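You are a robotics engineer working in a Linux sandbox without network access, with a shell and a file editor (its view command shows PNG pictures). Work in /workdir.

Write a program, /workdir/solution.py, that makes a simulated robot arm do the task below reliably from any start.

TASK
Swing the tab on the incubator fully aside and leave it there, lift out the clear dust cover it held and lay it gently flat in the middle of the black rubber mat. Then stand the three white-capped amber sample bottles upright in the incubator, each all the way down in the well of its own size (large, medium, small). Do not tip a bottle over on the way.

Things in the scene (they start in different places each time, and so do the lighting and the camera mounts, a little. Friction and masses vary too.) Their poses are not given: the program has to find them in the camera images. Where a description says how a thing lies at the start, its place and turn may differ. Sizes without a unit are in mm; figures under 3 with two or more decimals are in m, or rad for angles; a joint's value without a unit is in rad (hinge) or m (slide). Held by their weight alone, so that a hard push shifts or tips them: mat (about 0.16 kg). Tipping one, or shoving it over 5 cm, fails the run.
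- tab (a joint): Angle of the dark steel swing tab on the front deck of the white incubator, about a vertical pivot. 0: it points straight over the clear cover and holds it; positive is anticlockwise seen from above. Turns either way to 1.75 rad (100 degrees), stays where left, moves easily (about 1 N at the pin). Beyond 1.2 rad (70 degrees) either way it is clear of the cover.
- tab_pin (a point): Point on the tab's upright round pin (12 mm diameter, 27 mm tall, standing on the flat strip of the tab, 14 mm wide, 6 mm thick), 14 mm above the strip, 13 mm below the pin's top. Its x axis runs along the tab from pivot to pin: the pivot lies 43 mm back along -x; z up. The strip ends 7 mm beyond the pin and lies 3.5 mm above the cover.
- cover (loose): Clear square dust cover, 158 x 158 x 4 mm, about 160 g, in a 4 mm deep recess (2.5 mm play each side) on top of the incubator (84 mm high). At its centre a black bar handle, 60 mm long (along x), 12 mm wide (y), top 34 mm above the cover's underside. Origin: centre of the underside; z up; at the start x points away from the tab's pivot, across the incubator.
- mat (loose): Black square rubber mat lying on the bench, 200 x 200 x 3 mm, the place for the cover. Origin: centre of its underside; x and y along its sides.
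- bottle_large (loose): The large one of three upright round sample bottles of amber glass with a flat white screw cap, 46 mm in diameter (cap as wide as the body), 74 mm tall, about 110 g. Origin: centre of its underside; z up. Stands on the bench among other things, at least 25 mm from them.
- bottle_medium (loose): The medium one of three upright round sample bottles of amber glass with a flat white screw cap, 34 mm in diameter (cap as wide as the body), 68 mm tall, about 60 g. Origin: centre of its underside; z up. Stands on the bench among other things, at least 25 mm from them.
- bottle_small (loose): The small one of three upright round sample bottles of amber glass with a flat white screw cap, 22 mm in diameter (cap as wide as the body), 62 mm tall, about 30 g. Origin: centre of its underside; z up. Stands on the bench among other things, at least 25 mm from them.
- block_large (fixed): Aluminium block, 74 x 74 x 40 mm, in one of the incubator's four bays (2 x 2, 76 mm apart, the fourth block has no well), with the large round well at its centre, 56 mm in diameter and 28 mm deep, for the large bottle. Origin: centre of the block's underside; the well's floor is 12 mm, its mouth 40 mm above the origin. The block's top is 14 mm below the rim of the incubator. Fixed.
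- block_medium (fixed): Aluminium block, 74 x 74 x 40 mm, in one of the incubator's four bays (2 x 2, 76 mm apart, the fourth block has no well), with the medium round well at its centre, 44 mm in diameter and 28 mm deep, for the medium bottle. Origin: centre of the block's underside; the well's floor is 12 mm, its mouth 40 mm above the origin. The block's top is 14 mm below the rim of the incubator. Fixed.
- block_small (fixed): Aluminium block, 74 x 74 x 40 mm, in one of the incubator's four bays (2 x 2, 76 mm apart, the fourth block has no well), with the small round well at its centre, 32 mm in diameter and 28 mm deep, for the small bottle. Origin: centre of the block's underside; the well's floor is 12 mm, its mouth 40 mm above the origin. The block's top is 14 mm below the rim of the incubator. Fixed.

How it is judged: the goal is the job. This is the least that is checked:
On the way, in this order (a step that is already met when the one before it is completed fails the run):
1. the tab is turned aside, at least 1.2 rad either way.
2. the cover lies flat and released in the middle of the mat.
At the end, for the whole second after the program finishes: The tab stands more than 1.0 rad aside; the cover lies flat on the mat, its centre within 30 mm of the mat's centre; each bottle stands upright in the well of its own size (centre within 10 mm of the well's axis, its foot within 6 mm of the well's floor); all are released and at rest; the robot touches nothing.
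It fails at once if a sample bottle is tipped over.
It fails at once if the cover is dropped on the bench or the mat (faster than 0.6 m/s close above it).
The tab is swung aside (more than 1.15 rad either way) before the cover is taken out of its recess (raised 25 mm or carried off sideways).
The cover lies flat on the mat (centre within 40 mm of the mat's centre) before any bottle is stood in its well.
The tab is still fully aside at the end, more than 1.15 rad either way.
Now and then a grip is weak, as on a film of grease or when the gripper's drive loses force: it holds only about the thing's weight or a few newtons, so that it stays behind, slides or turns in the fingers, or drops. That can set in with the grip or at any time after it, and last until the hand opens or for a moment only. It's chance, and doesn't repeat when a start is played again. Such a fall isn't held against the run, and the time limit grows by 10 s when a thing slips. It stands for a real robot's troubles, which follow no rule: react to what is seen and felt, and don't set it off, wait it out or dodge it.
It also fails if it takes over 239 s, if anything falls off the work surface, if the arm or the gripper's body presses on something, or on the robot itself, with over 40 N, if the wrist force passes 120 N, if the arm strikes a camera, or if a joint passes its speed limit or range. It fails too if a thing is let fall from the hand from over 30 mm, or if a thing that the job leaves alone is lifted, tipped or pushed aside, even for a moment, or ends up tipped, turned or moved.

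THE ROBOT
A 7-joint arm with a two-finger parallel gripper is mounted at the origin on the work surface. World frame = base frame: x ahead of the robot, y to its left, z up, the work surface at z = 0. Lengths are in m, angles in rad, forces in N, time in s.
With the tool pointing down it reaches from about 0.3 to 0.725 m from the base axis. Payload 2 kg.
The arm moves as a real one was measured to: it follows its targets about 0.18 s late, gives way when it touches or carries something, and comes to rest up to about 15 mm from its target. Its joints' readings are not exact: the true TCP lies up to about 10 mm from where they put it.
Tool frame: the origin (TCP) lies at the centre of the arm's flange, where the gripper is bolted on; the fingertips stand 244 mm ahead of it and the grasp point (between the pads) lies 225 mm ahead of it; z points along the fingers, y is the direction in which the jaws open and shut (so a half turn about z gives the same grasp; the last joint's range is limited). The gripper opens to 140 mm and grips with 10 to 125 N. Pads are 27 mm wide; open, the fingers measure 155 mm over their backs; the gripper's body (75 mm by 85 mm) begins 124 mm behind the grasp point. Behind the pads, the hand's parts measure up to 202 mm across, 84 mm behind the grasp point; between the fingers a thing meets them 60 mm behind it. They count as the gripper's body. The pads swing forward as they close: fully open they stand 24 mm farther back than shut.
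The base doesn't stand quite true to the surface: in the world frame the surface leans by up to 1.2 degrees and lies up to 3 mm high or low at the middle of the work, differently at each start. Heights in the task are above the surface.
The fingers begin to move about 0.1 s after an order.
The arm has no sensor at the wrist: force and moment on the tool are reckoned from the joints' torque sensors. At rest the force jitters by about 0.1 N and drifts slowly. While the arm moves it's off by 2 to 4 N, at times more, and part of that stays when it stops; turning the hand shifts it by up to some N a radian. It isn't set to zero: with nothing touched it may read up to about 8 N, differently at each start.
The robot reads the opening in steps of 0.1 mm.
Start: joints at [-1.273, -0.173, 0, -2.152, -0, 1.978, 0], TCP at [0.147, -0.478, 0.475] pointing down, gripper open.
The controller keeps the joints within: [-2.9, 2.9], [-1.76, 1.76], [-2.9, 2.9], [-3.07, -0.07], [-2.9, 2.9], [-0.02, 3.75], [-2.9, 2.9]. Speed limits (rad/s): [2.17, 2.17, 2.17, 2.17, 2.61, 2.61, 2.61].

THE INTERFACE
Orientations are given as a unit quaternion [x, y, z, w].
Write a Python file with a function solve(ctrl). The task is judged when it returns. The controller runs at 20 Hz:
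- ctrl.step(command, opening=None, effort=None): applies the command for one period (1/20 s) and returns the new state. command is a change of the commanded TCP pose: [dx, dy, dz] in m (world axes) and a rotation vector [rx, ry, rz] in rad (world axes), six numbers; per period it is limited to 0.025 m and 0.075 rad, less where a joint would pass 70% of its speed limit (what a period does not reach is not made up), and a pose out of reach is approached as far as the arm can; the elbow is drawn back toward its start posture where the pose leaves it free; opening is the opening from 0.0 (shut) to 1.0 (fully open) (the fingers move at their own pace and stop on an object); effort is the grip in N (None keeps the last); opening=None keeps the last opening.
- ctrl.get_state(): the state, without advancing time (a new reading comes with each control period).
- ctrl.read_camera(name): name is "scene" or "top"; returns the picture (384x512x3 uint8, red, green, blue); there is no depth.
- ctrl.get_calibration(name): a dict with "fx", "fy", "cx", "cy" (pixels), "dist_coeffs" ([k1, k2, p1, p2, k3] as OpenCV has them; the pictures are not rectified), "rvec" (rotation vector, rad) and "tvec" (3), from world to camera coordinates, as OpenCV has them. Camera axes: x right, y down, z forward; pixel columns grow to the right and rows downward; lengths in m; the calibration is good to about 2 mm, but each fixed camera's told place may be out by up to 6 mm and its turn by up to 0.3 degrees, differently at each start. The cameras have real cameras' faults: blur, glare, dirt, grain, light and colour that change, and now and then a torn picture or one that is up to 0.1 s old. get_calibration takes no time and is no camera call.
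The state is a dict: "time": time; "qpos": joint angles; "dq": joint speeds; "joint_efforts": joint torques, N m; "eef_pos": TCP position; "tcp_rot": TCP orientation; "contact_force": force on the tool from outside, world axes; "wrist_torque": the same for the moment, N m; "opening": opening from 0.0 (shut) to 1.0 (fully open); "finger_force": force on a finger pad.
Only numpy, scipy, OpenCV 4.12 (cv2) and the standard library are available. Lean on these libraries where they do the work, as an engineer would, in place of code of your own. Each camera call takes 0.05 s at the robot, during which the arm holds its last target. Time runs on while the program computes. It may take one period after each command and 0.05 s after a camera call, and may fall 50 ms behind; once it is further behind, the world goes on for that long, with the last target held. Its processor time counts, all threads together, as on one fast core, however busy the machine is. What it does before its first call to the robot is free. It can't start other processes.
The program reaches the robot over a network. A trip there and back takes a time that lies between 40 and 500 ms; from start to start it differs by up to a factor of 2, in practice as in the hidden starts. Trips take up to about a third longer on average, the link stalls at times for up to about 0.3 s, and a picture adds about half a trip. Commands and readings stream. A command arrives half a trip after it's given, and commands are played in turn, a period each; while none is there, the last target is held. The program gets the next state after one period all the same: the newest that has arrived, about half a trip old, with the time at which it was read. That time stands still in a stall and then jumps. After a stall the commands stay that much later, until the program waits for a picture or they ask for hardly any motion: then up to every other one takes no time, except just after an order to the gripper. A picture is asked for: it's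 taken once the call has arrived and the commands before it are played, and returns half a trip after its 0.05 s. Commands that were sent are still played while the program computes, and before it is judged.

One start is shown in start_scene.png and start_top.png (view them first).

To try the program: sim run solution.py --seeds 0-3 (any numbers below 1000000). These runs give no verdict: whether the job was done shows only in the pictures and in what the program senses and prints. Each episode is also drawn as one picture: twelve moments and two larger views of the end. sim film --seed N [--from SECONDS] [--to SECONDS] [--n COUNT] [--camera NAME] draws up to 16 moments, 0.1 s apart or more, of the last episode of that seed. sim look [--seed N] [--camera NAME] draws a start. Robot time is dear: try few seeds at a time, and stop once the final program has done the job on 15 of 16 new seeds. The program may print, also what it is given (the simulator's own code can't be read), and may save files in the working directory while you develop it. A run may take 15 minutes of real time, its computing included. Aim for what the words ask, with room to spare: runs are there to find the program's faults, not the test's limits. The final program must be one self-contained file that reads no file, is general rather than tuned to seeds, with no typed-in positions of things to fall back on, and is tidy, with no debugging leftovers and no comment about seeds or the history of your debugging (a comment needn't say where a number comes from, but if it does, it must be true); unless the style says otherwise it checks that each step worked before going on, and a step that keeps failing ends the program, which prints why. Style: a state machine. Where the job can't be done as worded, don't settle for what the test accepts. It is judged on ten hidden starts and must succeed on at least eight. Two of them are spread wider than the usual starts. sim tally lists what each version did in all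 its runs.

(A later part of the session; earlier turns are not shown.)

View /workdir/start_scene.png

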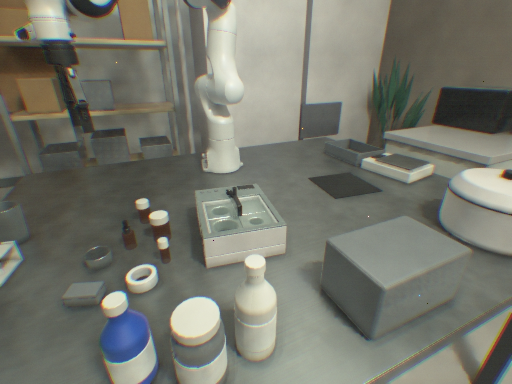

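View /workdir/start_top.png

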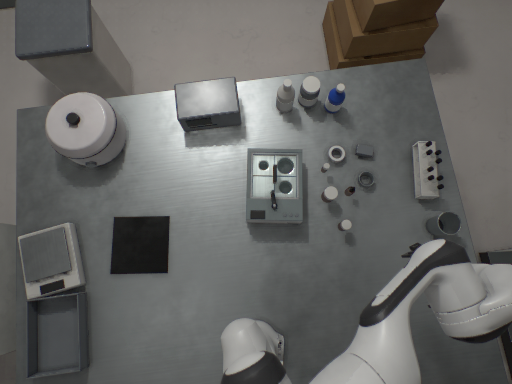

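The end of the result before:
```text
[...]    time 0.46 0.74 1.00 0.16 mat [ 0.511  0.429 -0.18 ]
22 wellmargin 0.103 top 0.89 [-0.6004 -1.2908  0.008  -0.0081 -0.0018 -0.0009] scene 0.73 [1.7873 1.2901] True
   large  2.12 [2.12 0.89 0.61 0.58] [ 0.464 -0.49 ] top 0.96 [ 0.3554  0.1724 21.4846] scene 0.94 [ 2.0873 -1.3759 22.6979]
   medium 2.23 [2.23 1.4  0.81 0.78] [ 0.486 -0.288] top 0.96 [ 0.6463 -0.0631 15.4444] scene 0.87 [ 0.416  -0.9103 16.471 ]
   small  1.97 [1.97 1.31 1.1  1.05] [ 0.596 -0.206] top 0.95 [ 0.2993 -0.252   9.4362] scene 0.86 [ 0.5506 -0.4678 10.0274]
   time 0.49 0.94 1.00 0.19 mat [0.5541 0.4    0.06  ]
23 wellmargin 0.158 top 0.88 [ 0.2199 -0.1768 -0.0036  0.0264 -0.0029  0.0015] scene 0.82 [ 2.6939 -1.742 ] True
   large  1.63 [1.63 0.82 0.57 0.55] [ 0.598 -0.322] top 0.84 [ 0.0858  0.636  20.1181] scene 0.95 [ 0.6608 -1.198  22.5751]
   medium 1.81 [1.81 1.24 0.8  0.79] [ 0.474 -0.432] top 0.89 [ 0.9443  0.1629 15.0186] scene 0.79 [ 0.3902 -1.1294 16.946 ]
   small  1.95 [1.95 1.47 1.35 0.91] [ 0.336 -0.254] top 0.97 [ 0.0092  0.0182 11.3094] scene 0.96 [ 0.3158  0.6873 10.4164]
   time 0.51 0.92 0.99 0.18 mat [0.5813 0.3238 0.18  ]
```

View /tmp/a.png

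View /tmp/b.png

View /tmp/c.png

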